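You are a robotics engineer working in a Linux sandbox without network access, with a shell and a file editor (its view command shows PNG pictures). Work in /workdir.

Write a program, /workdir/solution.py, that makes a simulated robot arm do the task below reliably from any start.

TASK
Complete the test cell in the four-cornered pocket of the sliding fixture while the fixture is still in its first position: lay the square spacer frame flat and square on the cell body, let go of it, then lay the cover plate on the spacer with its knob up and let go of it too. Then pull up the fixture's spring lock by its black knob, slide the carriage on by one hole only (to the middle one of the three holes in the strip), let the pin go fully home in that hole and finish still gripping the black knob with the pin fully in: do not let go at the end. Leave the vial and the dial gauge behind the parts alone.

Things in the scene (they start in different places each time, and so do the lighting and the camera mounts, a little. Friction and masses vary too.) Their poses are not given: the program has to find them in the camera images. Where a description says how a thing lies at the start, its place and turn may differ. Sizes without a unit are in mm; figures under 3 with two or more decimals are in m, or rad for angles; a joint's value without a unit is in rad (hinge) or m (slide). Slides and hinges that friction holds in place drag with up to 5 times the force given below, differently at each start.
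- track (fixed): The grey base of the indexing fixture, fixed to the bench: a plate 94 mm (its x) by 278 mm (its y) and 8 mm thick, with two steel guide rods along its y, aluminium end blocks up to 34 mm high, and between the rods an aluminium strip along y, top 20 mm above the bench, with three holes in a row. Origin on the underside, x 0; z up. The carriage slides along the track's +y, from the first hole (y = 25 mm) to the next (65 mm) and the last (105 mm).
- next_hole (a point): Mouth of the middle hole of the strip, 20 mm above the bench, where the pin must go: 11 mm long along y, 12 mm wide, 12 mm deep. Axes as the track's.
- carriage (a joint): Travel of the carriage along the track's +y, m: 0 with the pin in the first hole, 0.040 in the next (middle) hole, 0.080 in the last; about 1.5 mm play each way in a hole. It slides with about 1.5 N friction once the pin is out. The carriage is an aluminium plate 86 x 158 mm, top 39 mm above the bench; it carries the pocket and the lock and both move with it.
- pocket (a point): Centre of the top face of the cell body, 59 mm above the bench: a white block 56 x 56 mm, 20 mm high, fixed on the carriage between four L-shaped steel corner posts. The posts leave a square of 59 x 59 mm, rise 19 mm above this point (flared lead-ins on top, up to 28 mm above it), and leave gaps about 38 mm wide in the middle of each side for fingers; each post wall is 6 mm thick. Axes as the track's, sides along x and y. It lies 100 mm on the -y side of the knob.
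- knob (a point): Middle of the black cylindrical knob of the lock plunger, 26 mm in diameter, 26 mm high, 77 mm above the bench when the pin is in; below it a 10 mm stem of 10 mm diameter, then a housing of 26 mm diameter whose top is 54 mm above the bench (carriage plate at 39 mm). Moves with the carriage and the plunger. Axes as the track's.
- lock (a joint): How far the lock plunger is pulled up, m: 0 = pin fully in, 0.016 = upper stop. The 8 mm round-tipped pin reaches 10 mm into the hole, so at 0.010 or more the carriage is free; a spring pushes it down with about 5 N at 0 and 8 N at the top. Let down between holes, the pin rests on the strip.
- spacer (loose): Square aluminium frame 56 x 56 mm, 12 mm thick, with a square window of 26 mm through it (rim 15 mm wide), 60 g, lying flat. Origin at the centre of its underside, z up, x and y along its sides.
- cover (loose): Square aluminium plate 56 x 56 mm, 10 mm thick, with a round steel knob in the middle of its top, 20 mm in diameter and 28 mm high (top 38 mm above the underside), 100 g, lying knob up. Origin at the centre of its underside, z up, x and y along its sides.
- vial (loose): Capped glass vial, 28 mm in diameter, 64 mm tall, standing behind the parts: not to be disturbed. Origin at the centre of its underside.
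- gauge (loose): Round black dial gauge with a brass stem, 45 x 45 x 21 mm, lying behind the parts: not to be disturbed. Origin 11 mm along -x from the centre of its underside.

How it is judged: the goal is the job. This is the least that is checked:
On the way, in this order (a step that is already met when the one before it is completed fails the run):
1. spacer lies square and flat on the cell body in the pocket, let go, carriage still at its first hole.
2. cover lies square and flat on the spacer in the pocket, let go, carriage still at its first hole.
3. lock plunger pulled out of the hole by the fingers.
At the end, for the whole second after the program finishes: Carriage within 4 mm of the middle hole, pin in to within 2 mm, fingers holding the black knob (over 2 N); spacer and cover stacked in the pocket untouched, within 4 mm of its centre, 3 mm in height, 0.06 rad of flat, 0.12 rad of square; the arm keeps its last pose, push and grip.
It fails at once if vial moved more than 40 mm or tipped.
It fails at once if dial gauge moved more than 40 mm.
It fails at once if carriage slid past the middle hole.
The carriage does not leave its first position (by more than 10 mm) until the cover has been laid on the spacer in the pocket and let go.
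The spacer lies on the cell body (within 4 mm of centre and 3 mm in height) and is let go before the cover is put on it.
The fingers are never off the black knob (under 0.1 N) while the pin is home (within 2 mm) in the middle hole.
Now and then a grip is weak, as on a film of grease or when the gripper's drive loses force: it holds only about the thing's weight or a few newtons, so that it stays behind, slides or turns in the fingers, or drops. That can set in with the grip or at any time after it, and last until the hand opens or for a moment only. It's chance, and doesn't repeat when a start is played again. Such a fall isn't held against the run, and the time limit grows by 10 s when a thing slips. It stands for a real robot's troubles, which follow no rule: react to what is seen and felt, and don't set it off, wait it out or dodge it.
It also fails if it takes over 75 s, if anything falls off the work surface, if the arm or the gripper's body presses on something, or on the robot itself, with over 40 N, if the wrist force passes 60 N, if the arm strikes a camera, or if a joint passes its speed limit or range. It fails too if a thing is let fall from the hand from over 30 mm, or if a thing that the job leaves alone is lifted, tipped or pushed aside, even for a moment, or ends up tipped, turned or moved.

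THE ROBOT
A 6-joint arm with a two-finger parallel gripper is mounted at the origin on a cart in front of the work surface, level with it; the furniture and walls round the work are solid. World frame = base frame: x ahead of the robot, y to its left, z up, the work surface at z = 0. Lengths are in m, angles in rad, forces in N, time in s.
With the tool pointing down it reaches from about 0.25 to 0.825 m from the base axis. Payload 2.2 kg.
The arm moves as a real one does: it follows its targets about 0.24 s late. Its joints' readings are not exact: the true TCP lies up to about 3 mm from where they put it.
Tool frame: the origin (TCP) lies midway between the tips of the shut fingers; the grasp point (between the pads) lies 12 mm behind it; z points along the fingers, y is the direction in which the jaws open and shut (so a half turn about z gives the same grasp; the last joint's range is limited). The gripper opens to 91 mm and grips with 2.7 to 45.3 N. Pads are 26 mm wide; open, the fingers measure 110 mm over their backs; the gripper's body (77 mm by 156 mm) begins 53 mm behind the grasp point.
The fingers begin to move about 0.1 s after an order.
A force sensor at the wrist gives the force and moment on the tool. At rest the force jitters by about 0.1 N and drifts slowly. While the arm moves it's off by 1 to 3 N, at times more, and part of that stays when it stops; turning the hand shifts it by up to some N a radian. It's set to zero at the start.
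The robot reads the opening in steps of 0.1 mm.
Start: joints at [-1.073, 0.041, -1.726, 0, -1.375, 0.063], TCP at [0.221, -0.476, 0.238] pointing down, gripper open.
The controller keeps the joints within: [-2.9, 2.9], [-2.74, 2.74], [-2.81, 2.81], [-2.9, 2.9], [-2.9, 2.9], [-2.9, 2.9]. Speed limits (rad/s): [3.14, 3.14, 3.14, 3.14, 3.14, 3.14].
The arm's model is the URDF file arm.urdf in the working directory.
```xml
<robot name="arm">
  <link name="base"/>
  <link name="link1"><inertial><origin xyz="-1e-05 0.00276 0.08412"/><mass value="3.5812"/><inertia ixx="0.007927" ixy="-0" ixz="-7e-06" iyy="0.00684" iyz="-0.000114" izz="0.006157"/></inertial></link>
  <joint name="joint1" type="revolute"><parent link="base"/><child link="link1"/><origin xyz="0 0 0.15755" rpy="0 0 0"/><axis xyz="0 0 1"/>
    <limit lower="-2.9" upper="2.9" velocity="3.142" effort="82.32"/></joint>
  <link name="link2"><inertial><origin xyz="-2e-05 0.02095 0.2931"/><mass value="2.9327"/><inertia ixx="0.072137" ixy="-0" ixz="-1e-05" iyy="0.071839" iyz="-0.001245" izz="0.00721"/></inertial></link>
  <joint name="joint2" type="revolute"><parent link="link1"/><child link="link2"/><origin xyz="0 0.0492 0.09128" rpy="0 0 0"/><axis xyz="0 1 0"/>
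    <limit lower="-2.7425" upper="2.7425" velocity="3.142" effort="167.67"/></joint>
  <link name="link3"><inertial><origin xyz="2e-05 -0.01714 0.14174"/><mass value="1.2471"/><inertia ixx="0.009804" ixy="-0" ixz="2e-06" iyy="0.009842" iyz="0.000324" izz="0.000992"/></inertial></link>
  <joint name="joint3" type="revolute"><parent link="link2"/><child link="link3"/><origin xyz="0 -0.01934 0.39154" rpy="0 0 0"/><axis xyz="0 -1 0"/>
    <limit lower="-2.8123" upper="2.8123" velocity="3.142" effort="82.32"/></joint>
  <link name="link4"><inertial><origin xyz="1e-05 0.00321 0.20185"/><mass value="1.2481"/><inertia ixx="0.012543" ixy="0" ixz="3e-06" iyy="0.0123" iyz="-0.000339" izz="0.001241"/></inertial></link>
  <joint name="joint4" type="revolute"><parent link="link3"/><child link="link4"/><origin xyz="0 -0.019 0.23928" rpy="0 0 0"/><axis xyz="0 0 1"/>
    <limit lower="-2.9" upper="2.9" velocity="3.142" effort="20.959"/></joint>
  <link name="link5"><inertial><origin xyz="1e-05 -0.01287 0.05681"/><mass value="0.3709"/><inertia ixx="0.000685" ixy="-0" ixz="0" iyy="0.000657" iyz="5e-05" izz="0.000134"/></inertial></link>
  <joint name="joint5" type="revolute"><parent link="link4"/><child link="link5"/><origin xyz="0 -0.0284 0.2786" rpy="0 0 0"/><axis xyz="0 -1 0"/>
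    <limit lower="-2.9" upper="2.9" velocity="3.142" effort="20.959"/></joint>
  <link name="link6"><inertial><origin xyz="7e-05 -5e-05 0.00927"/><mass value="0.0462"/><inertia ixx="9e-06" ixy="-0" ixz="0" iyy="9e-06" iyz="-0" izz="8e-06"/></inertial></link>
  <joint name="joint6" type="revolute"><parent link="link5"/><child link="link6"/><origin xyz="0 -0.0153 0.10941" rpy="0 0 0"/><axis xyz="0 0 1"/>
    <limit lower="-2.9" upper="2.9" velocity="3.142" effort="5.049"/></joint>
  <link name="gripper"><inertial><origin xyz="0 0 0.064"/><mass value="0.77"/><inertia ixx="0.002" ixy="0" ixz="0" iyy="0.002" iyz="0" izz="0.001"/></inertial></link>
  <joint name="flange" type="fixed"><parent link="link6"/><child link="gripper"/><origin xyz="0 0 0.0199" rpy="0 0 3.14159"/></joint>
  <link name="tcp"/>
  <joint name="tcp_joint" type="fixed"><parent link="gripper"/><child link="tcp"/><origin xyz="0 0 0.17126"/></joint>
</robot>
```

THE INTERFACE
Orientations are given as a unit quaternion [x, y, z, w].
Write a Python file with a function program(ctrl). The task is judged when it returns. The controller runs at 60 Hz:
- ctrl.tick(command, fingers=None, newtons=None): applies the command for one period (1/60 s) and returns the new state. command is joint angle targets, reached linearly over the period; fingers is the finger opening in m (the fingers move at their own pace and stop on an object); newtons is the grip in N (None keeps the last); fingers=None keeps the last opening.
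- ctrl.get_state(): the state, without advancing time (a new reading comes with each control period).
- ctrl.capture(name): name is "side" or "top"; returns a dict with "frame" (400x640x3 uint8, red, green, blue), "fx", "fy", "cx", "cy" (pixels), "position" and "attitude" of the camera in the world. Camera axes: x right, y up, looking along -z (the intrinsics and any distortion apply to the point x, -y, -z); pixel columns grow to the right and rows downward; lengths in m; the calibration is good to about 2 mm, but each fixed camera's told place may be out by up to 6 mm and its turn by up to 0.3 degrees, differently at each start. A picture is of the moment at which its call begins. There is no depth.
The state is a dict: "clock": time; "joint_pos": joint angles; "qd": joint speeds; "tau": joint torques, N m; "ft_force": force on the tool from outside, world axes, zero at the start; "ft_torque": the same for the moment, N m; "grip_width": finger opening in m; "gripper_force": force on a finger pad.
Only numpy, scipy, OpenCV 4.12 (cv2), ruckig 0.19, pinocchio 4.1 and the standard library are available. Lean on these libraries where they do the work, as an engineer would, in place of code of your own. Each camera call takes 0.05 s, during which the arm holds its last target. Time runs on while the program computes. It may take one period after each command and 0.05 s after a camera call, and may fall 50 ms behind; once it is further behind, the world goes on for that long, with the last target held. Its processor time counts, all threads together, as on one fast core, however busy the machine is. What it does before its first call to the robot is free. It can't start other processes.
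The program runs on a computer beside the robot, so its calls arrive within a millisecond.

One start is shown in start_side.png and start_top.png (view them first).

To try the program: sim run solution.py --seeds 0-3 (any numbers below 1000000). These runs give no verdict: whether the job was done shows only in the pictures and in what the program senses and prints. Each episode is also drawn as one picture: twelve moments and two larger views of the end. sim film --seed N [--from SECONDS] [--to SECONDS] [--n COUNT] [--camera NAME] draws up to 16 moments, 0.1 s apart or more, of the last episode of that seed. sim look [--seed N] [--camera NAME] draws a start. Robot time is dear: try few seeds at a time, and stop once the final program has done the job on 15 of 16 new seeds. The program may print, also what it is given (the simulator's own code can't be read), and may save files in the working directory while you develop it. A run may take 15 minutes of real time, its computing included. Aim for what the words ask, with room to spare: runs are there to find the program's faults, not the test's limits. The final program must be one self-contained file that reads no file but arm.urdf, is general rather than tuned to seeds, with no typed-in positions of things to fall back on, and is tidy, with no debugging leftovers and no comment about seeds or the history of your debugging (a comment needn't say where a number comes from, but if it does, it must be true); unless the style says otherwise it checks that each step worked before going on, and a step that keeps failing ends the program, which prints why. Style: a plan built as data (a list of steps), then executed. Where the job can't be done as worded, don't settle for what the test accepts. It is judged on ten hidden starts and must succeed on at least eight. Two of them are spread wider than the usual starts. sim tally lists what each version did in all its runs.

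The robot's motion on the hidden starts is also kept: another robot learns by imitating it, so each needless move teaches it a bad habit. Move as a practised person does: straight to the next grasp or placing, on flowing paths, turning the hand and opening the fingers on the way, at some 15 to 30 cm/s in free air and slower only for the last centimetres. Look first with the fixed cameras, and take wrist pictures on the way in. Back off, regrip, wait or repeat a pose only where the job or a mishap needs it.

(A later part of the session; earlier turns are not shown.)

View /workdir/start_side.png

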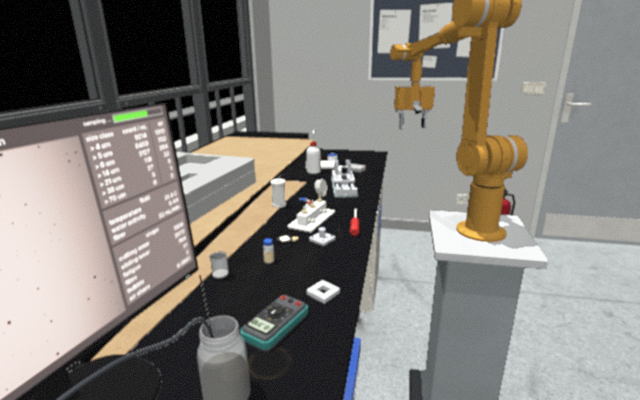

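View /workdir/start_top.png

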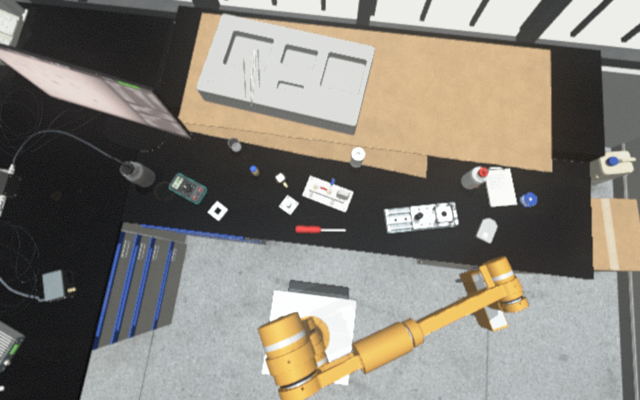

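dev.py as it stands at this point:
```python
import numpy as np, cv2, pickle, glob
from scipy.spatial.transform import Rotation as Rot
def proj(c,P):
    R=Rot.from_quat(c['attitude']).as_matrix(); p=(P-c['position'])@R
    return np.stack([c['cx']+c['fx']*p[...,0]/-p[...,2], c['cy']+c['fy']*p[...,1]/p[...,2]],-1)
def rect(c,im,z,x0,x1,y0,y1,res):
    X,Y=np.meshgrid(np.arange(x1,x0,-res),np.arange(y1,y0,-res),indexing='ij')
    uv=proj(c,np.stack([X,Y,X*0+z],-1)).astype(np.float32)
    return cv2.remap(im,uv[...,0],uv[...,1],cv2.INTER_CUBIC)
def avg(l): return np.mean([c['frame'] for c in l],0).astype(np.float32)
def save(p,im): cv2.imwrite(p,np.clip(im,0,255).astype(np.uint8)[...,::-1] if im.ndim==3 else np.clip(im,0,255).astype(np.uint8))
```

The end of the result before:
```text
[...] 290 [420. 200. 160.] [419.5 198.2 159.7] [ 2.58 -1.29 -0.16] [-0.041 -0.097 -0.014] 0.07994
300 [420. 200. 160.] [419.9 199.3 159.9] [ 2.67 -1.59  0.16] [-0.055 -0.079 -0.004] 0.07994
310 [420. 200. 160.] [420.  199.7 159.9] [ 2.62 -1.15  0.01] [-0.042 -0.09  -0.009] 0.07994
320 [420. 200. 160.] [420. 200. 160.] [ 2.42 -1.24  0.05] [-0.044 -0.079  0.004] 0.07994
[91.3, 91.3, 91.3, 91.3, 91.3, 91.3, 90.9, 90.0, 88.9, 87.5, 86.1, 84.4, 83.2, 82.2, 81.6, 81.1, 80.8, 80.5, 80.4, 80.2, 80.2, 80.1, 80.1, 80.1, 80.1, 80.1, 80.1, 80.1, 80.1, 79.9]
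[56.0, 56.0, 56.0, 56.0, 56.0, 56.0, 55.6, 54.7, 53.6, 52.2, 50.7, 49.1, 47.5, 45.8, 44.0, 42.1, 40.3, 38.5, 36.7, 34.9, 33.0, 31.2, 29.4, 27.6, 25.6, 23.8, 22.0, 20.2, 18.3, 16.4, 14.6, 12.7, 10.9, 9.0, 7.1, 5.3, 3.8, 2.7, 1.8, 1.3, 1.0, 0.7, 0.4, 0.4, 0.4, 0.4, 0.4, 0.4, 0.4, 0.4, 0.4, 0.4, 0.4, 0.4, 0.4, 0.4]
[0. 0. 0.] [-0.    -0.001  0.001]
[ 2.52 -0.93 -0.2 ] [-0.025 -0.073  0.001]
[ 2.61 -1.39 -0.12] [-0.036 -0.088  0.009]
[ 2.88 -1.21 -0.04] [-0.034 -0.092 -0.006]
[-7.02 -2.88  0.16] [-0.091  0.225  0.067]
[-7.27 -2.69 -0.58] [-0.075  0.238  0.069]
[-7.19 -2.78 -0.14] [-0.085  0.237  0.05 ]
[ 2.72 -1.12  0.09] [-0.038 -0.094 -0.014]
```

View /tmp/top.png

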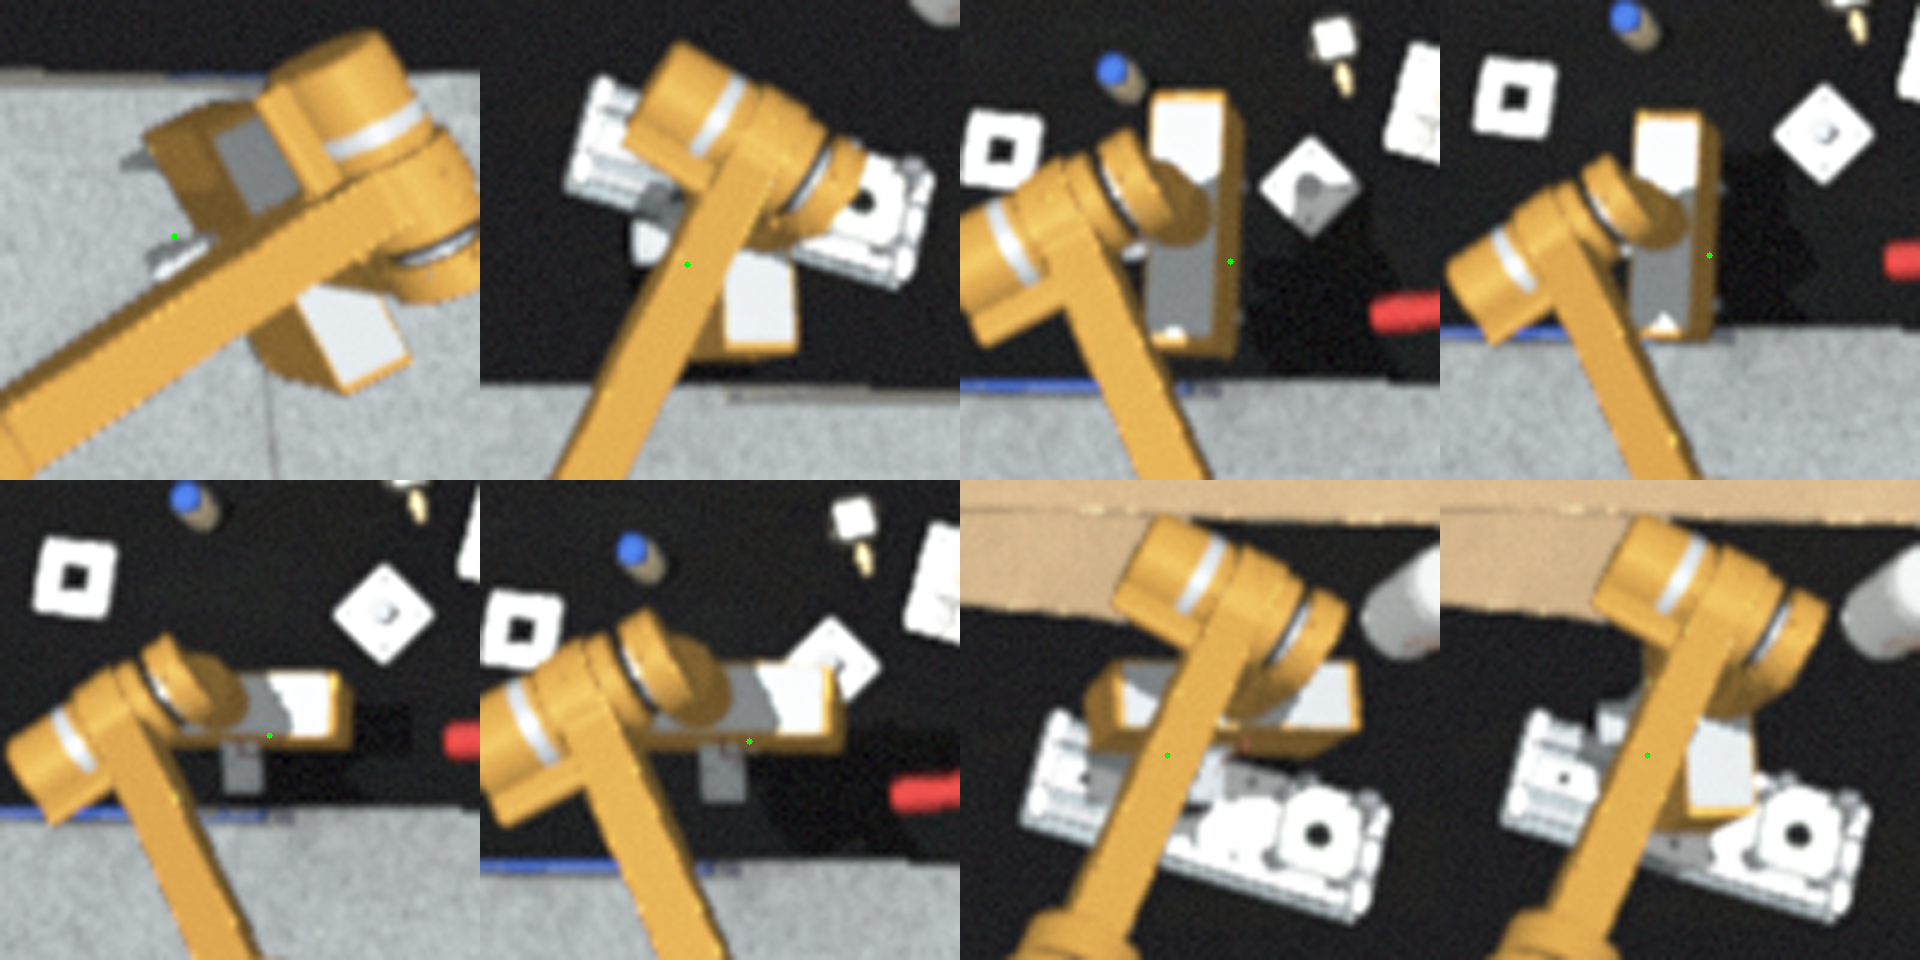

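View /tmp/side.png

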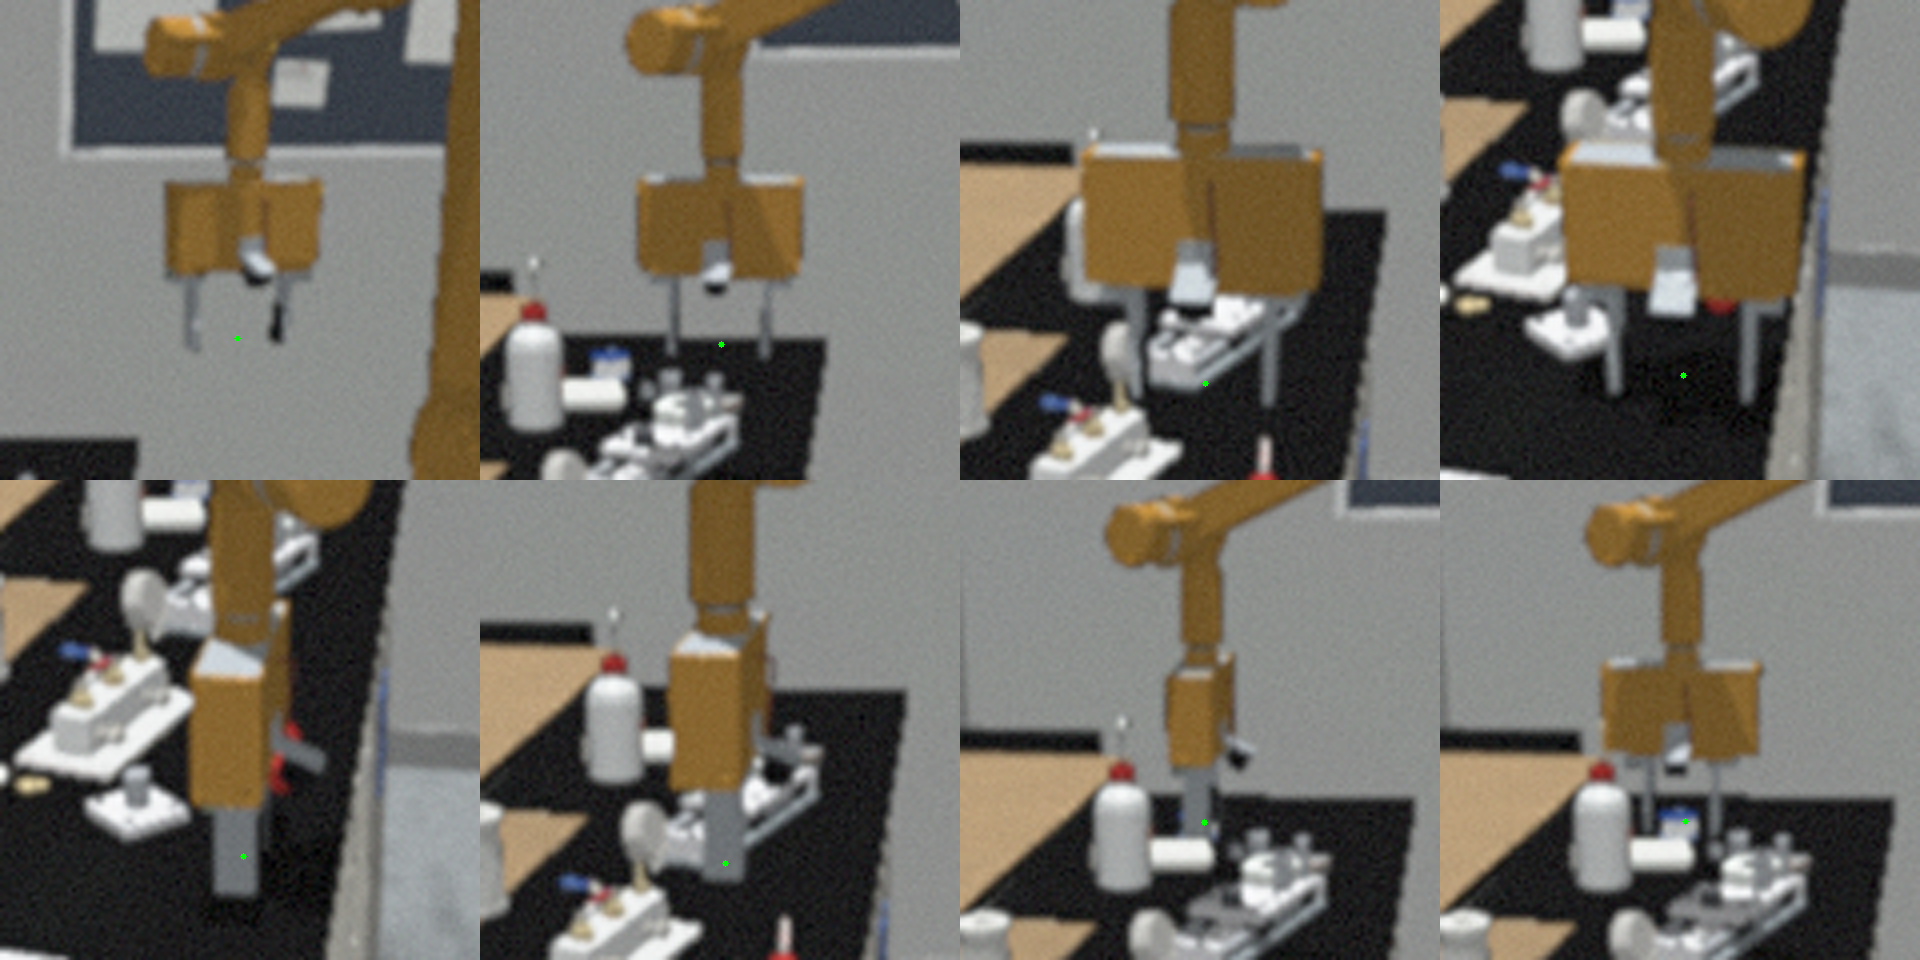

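```bash
cd /workdir; cat > probe2.py <<'E'
import numpy as np, pickle, pinocchio as pin
M=pin.buildModelFromUrdf('arm.urdf');D=M.createData();T=M.getFrameId('tcp')
def fk(q):
    pin.framesForwardKinematics(M,D,q);return D.oMf[T].copy()
def Rd(a):
    c,s=np.cos(a),np.sin(a);return np.array([[c,s,0],[s,-c,0],[0,0,-1.]])
def ik(p,q):
    q=q.copy()
    for _ in range(4):
        X=fk(q);e=np.r_[p[:3]-X.translation,pin.log3(pin.exp3(np.r_[p[4:6],0])@Rd(p[3])@X.rotation.T)]
        q+=np.linalg.solve(pin.computeFrameJacobian(M,D,q,T,pin.LOCAL_WORLD_ALIGNED),e)
    return q
def program(ctrl):
    s=ctrl.get_state();q=s['joint_pos'].copy();X=fk(q)
    p=np.r_[X.translation,np.arctan2(X.rotation[1,0],X.rotation[0,0]),0,0]
    pics=[]
    def snap(tag):
        for n in ['top','side']:
            s=ctrl.get_state();pics.append(dict(s=s,name=n,cam=ctrl.capture(n),tag=tag))
    def mv(t,dur,mid=False):
        nonlocal p,q
        t=np.array(t,float);n=int(dur*60)
        for i in range(n+25):
            u=min(1,(i+1)/n);q=ik(p+(t-p)*(10*u**3-15*u**4+6*u**5),q)
            ctrl.tick(q,.075,20)
            if mid and i==n//2+10: snap('moving')
        p=t;snap('still')
    snap('still')
    for t in [[.40,-.45,.16,-1.3,0,0],[.47,-.42,.13,-.1,0,0],[.55,-.33,.14,.5,0,0],[.42,-.2,.18,1.2,0,0],[.40,0,.2,1.8,0,0],[.42,.2,.16,1.0,0,0],
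      [.41,.26,.03,.3,0,0],[.45,.4,.14,-.4,0,0],[.36,.45,.3,-1.0,0,0],[.3,.5,.4,-.3,.5,0],[.35,.35,.4,.6,0,-.5],[.45,.15,.4,1.5,-.4,-.3],[.5,.1,.25,2.3,0,0],[.45,-.1,.35,1.3,.5,-.3],[.35,-.3,.35,.2,0,-.5],[.45,-.3,.2,-.9,0,0],[.45,-.15,.2,-2.0,0,0],[.45,-.4,.14,-2.9,0,0]]:
        mv(t,1.3,True)
    pickle.dump(pics,open('data/cal_%d.pkl'%int(pics[0]['cam']['position'][0]*1e5),'wb'))
E
sim run probe2.py --seeds 1-2; ls data
```

```text
seed 1: ran (35.95 s, 0.05 s of it while the program computed)
  peaks (forces smoothed over 0.04 s; joint_speed as a share of its limit): {'wrist_N': 1.15, 'joint_speed': 0.64}
seed 2: ran (35.9 s)
  peaks (forces smoothed over 0.04 s; joint_speed as a share of its limit): {'wrist_N': 1.15, 'joint_speed': 0.64}
seed 1 drawn, picture: /workdir/pics/film_7_1.png
seed 2 drawn, picture: /workdir/pics/film_7_2.png
2 run
cal_25886.pkl
cal_27259.pkl
g000_961.pkl
g001_966.pkl
g002_964.pkl
g003_965.pkl
probe.pkl
```

```bash
cd /workdir; python3 -c "
from dev import *
from probe2 import *
pics=[p for p in pickle.load(open('data/cal_27259.pkl','rb')) if p['tag']=='still']
o=[]
for i in [8,10,17,18,19,20,23,25,28]:
    p=pics[i];c=p['cam'];X=fk(p['s']['joint_pos']);u,v=proj(c,D.oMi[5].translation*.6+X.translation*.4).astype(int)
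    r=80
    im=cv2.copyMakeBorder(c['frame'],200,200,200,200,cv2.BORDER_CONSTANT)[v+200-r:v+200+r,u+200-r:u+200+r]
    k=4;im=cv2.resize(im,None,fx=k,fy=k,interpolation=cv2.INTER_CUBIC)
    f=lambda P:tuple(((proj(c,P)-[u-r,v-r]+.5)*k).astype(int))
    for F in [D.oMi[4],D.oMi[5],D.oMi[6],X]:
      for a,col in enumerate([(255,0,0),(0,255,0),(0,0,255)]): cv2.line(im,f(F.translation),f(F.translation+.05*F.rotation[:,a]),col,1)
    o.append(im)
save('/tmp/a.png',np.vstack([np.hstack(o[i:i+3]) for i in (0,3,6)]))
save('/tmp/b.png',cv2.resize(np.vstack([np.hstack([pics[i]['cam']['frame'][:,160:560],pics[i+1]['cam']['frame'][:,160:560]]) for i in (4,12)]),None,fx=2.2,fy=2.2,interpolation=cv2.INTER_CUBIC))
"
```

View /tmp/a.png

View /tmp/b.png

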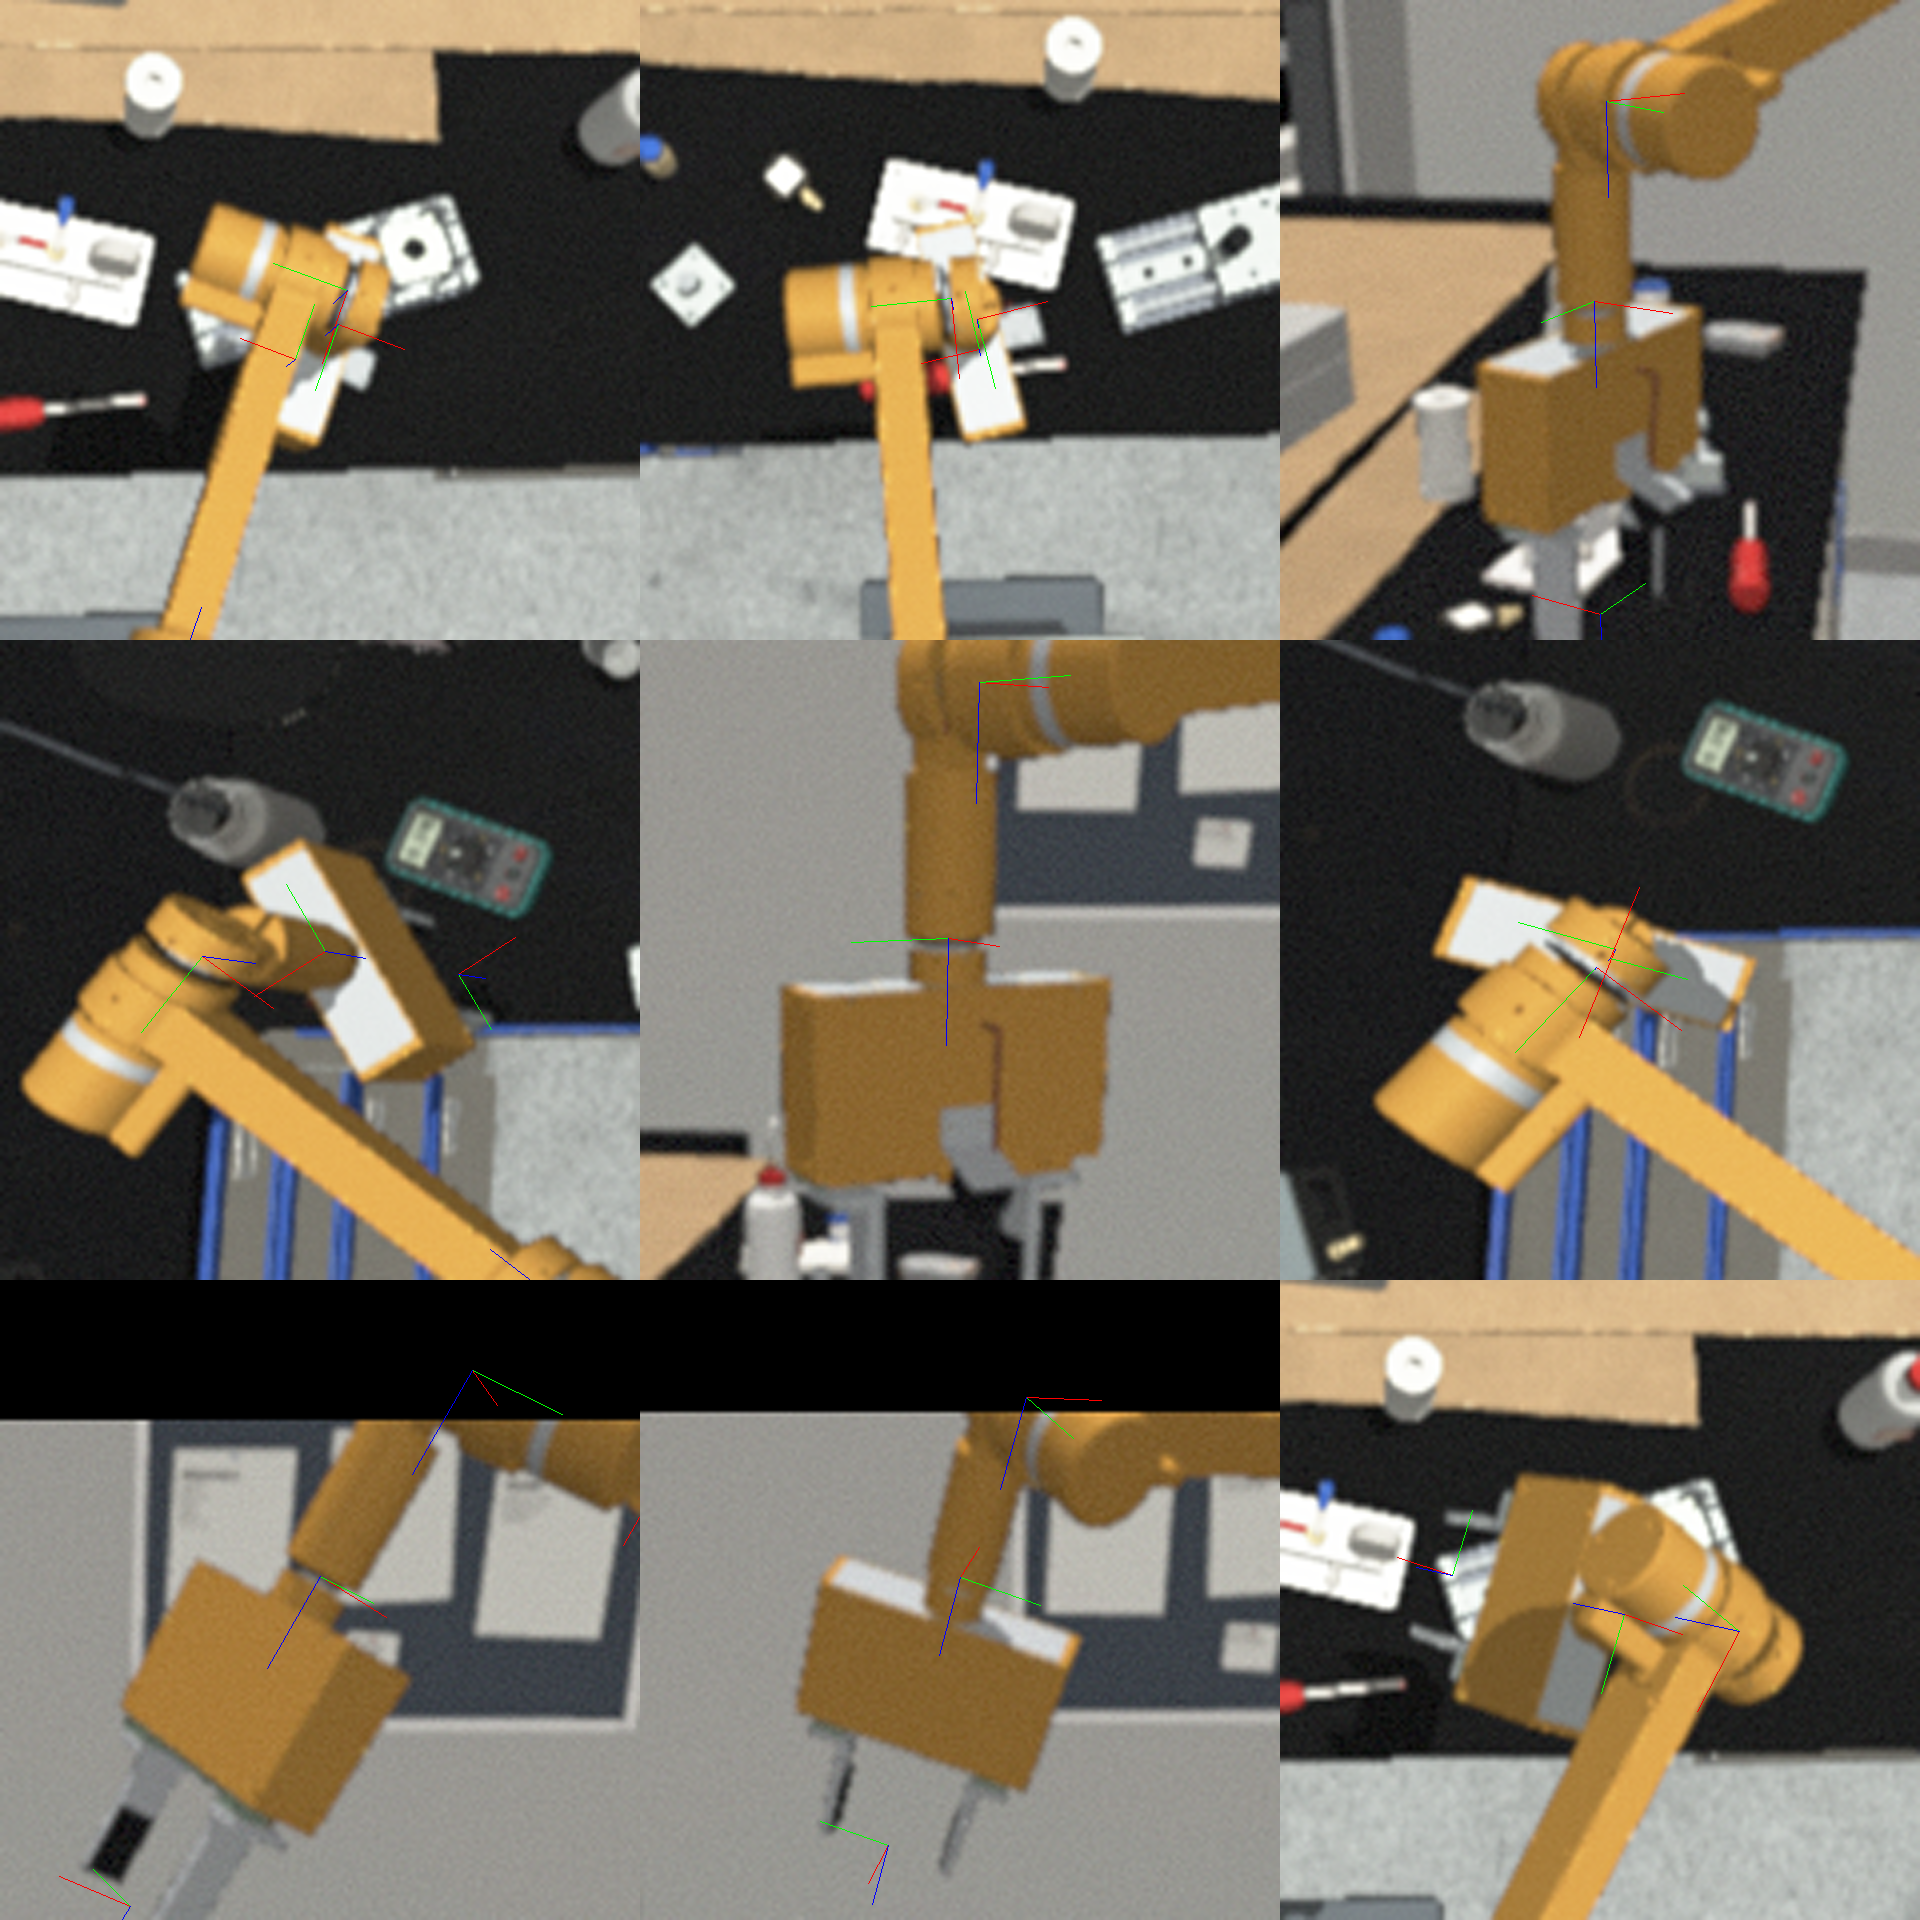

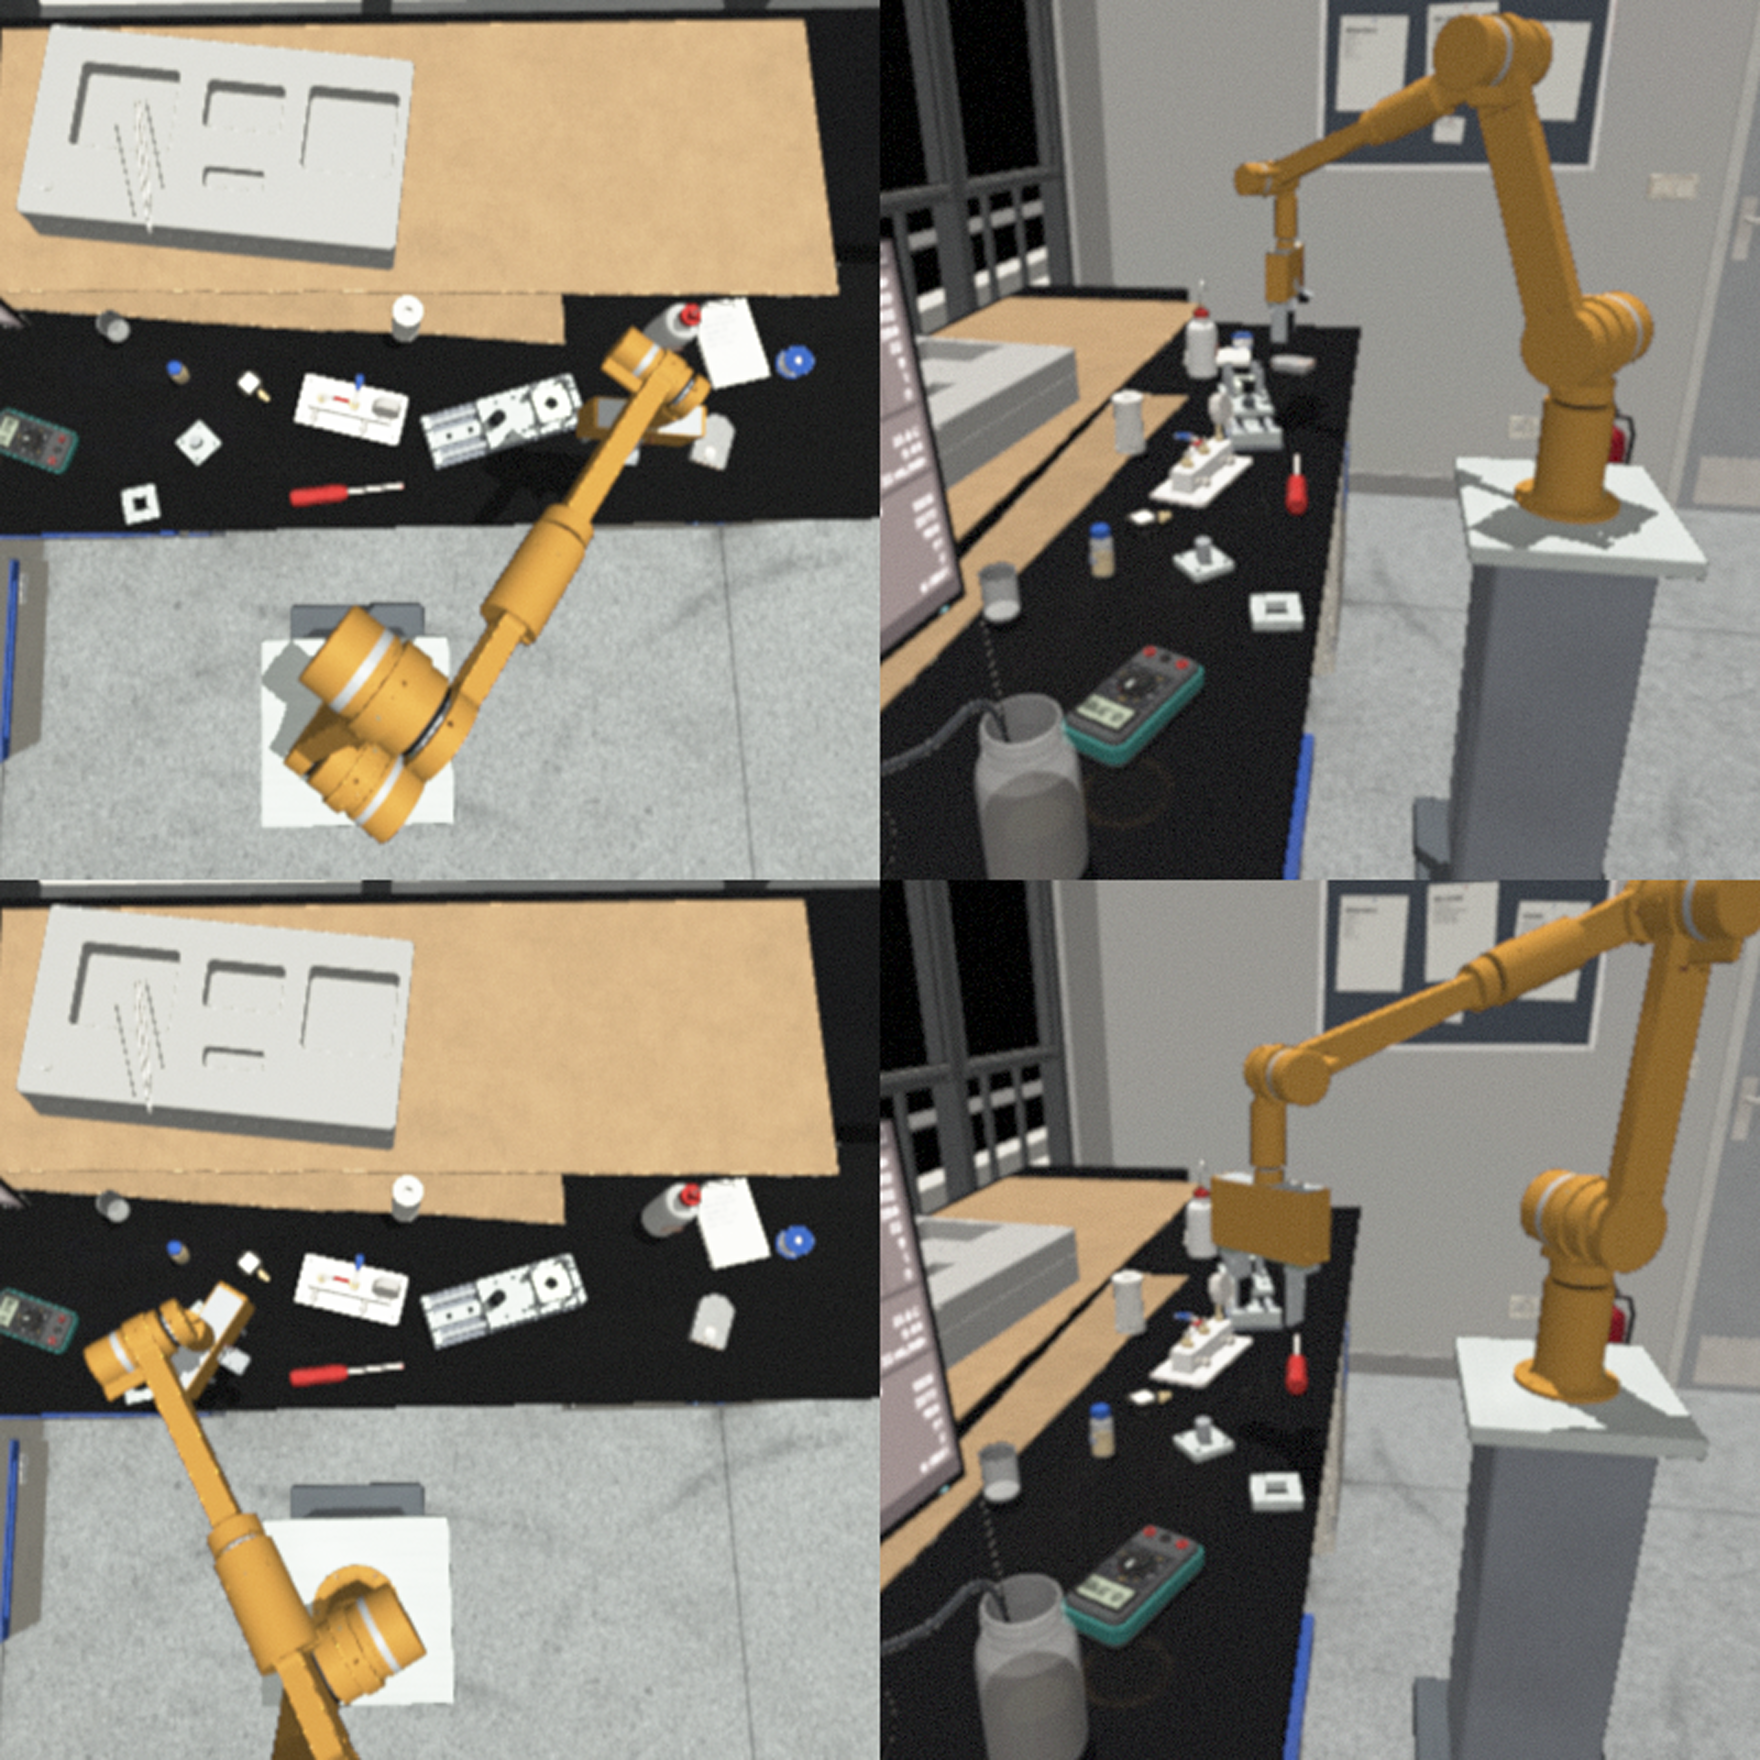

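```bash
cd /workdir; cat > carve.py <<'E'
from dev import *
from probe2 import *
pics=[p for f in glob.glob('data/cal*') for p in pickle.load(open(f,'rb')) if p['tag']=='still']
for p in pics:
    f=p['cam']['frame'].astype(float);m=((f[...,0]-f[...,2])/(f[...,0]+20)>.42)&(f[...,1]>.5*f[...,0])
    p['m']=cv2.morphologyEx(m.astype(np.uint8),cv2.MORPH_CLOSE,np.ones((5,5)))
rows=[]
for j,zr in [(0,(-.02,.2)),(1,(-.05,.2)),(2,(-.1,.48)),(3,(-.1,.3)),(4,(-.05,.34)),(5,(-.05,.14)),(6,(-.02,.16))]:
    r=.004;g=np.stack(np.meshgrid(np.arange(-.1,.1,r),np.arange(-.14,.16,r),np.arange(*zr,r),indexing='ij'),-1)
    a=np.zeros(g.shape[:3]);n=a+1e-9
    for p in pics:
        fk(p['s']['joint_pos']);F=D.oMi[j];uv=np.round(proj(p['cam'],g@F.rotation.T+F.translation)).astype(int)
        ok=(uv[...,0]>=0)&(uv[...,0]<640)&(uv[...,1]>=0)&(uv[...,1]<400)
        a+=ok*p['m'][uv[...,1].clip(0,399),uv[...,0].clip(0,639)];n+=ok
    v=np.clip((a/n-.6)/.4,0,1)**2*255
    o=[]
    for ax,lo in [(0,-.14),(1,-.1)]:
        im=cv2.cvtColor(cv2.resize(v.max(ax).astype(np.uint8),None,fx=6,fy=6,interpolation=cv2.INTER_NEAREST),cv2.COLOR_GRAY2BGR)
        for t in np.arange(-.2,.5,.05):
            y=int((t-lo)/r*6+3);x=int((t-zr[0])/r*6+3);c=(0,0,255) if abs(t)<1e-6 else (0,160,0)
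            cv2.line(im,(0,y),(2000,y),c);cv2.line(im,(x,0),(x,2000),c)
        o.append(im)
    rows.append(np.vstack(o))
a=np.hstack([rows[i] for i in (0,1,2)]);b=np.hstack(rows[3:]);w=max(a.shape[1],b.shape[1])
cv2.imwrite('/tmp/a.png',np.vstack([np.pad(x,((0,5),(0,w-x.shape[1]),(0,0))) for x in (a,b)]))
E
python3 carve.py
```

View /tmp/a.png

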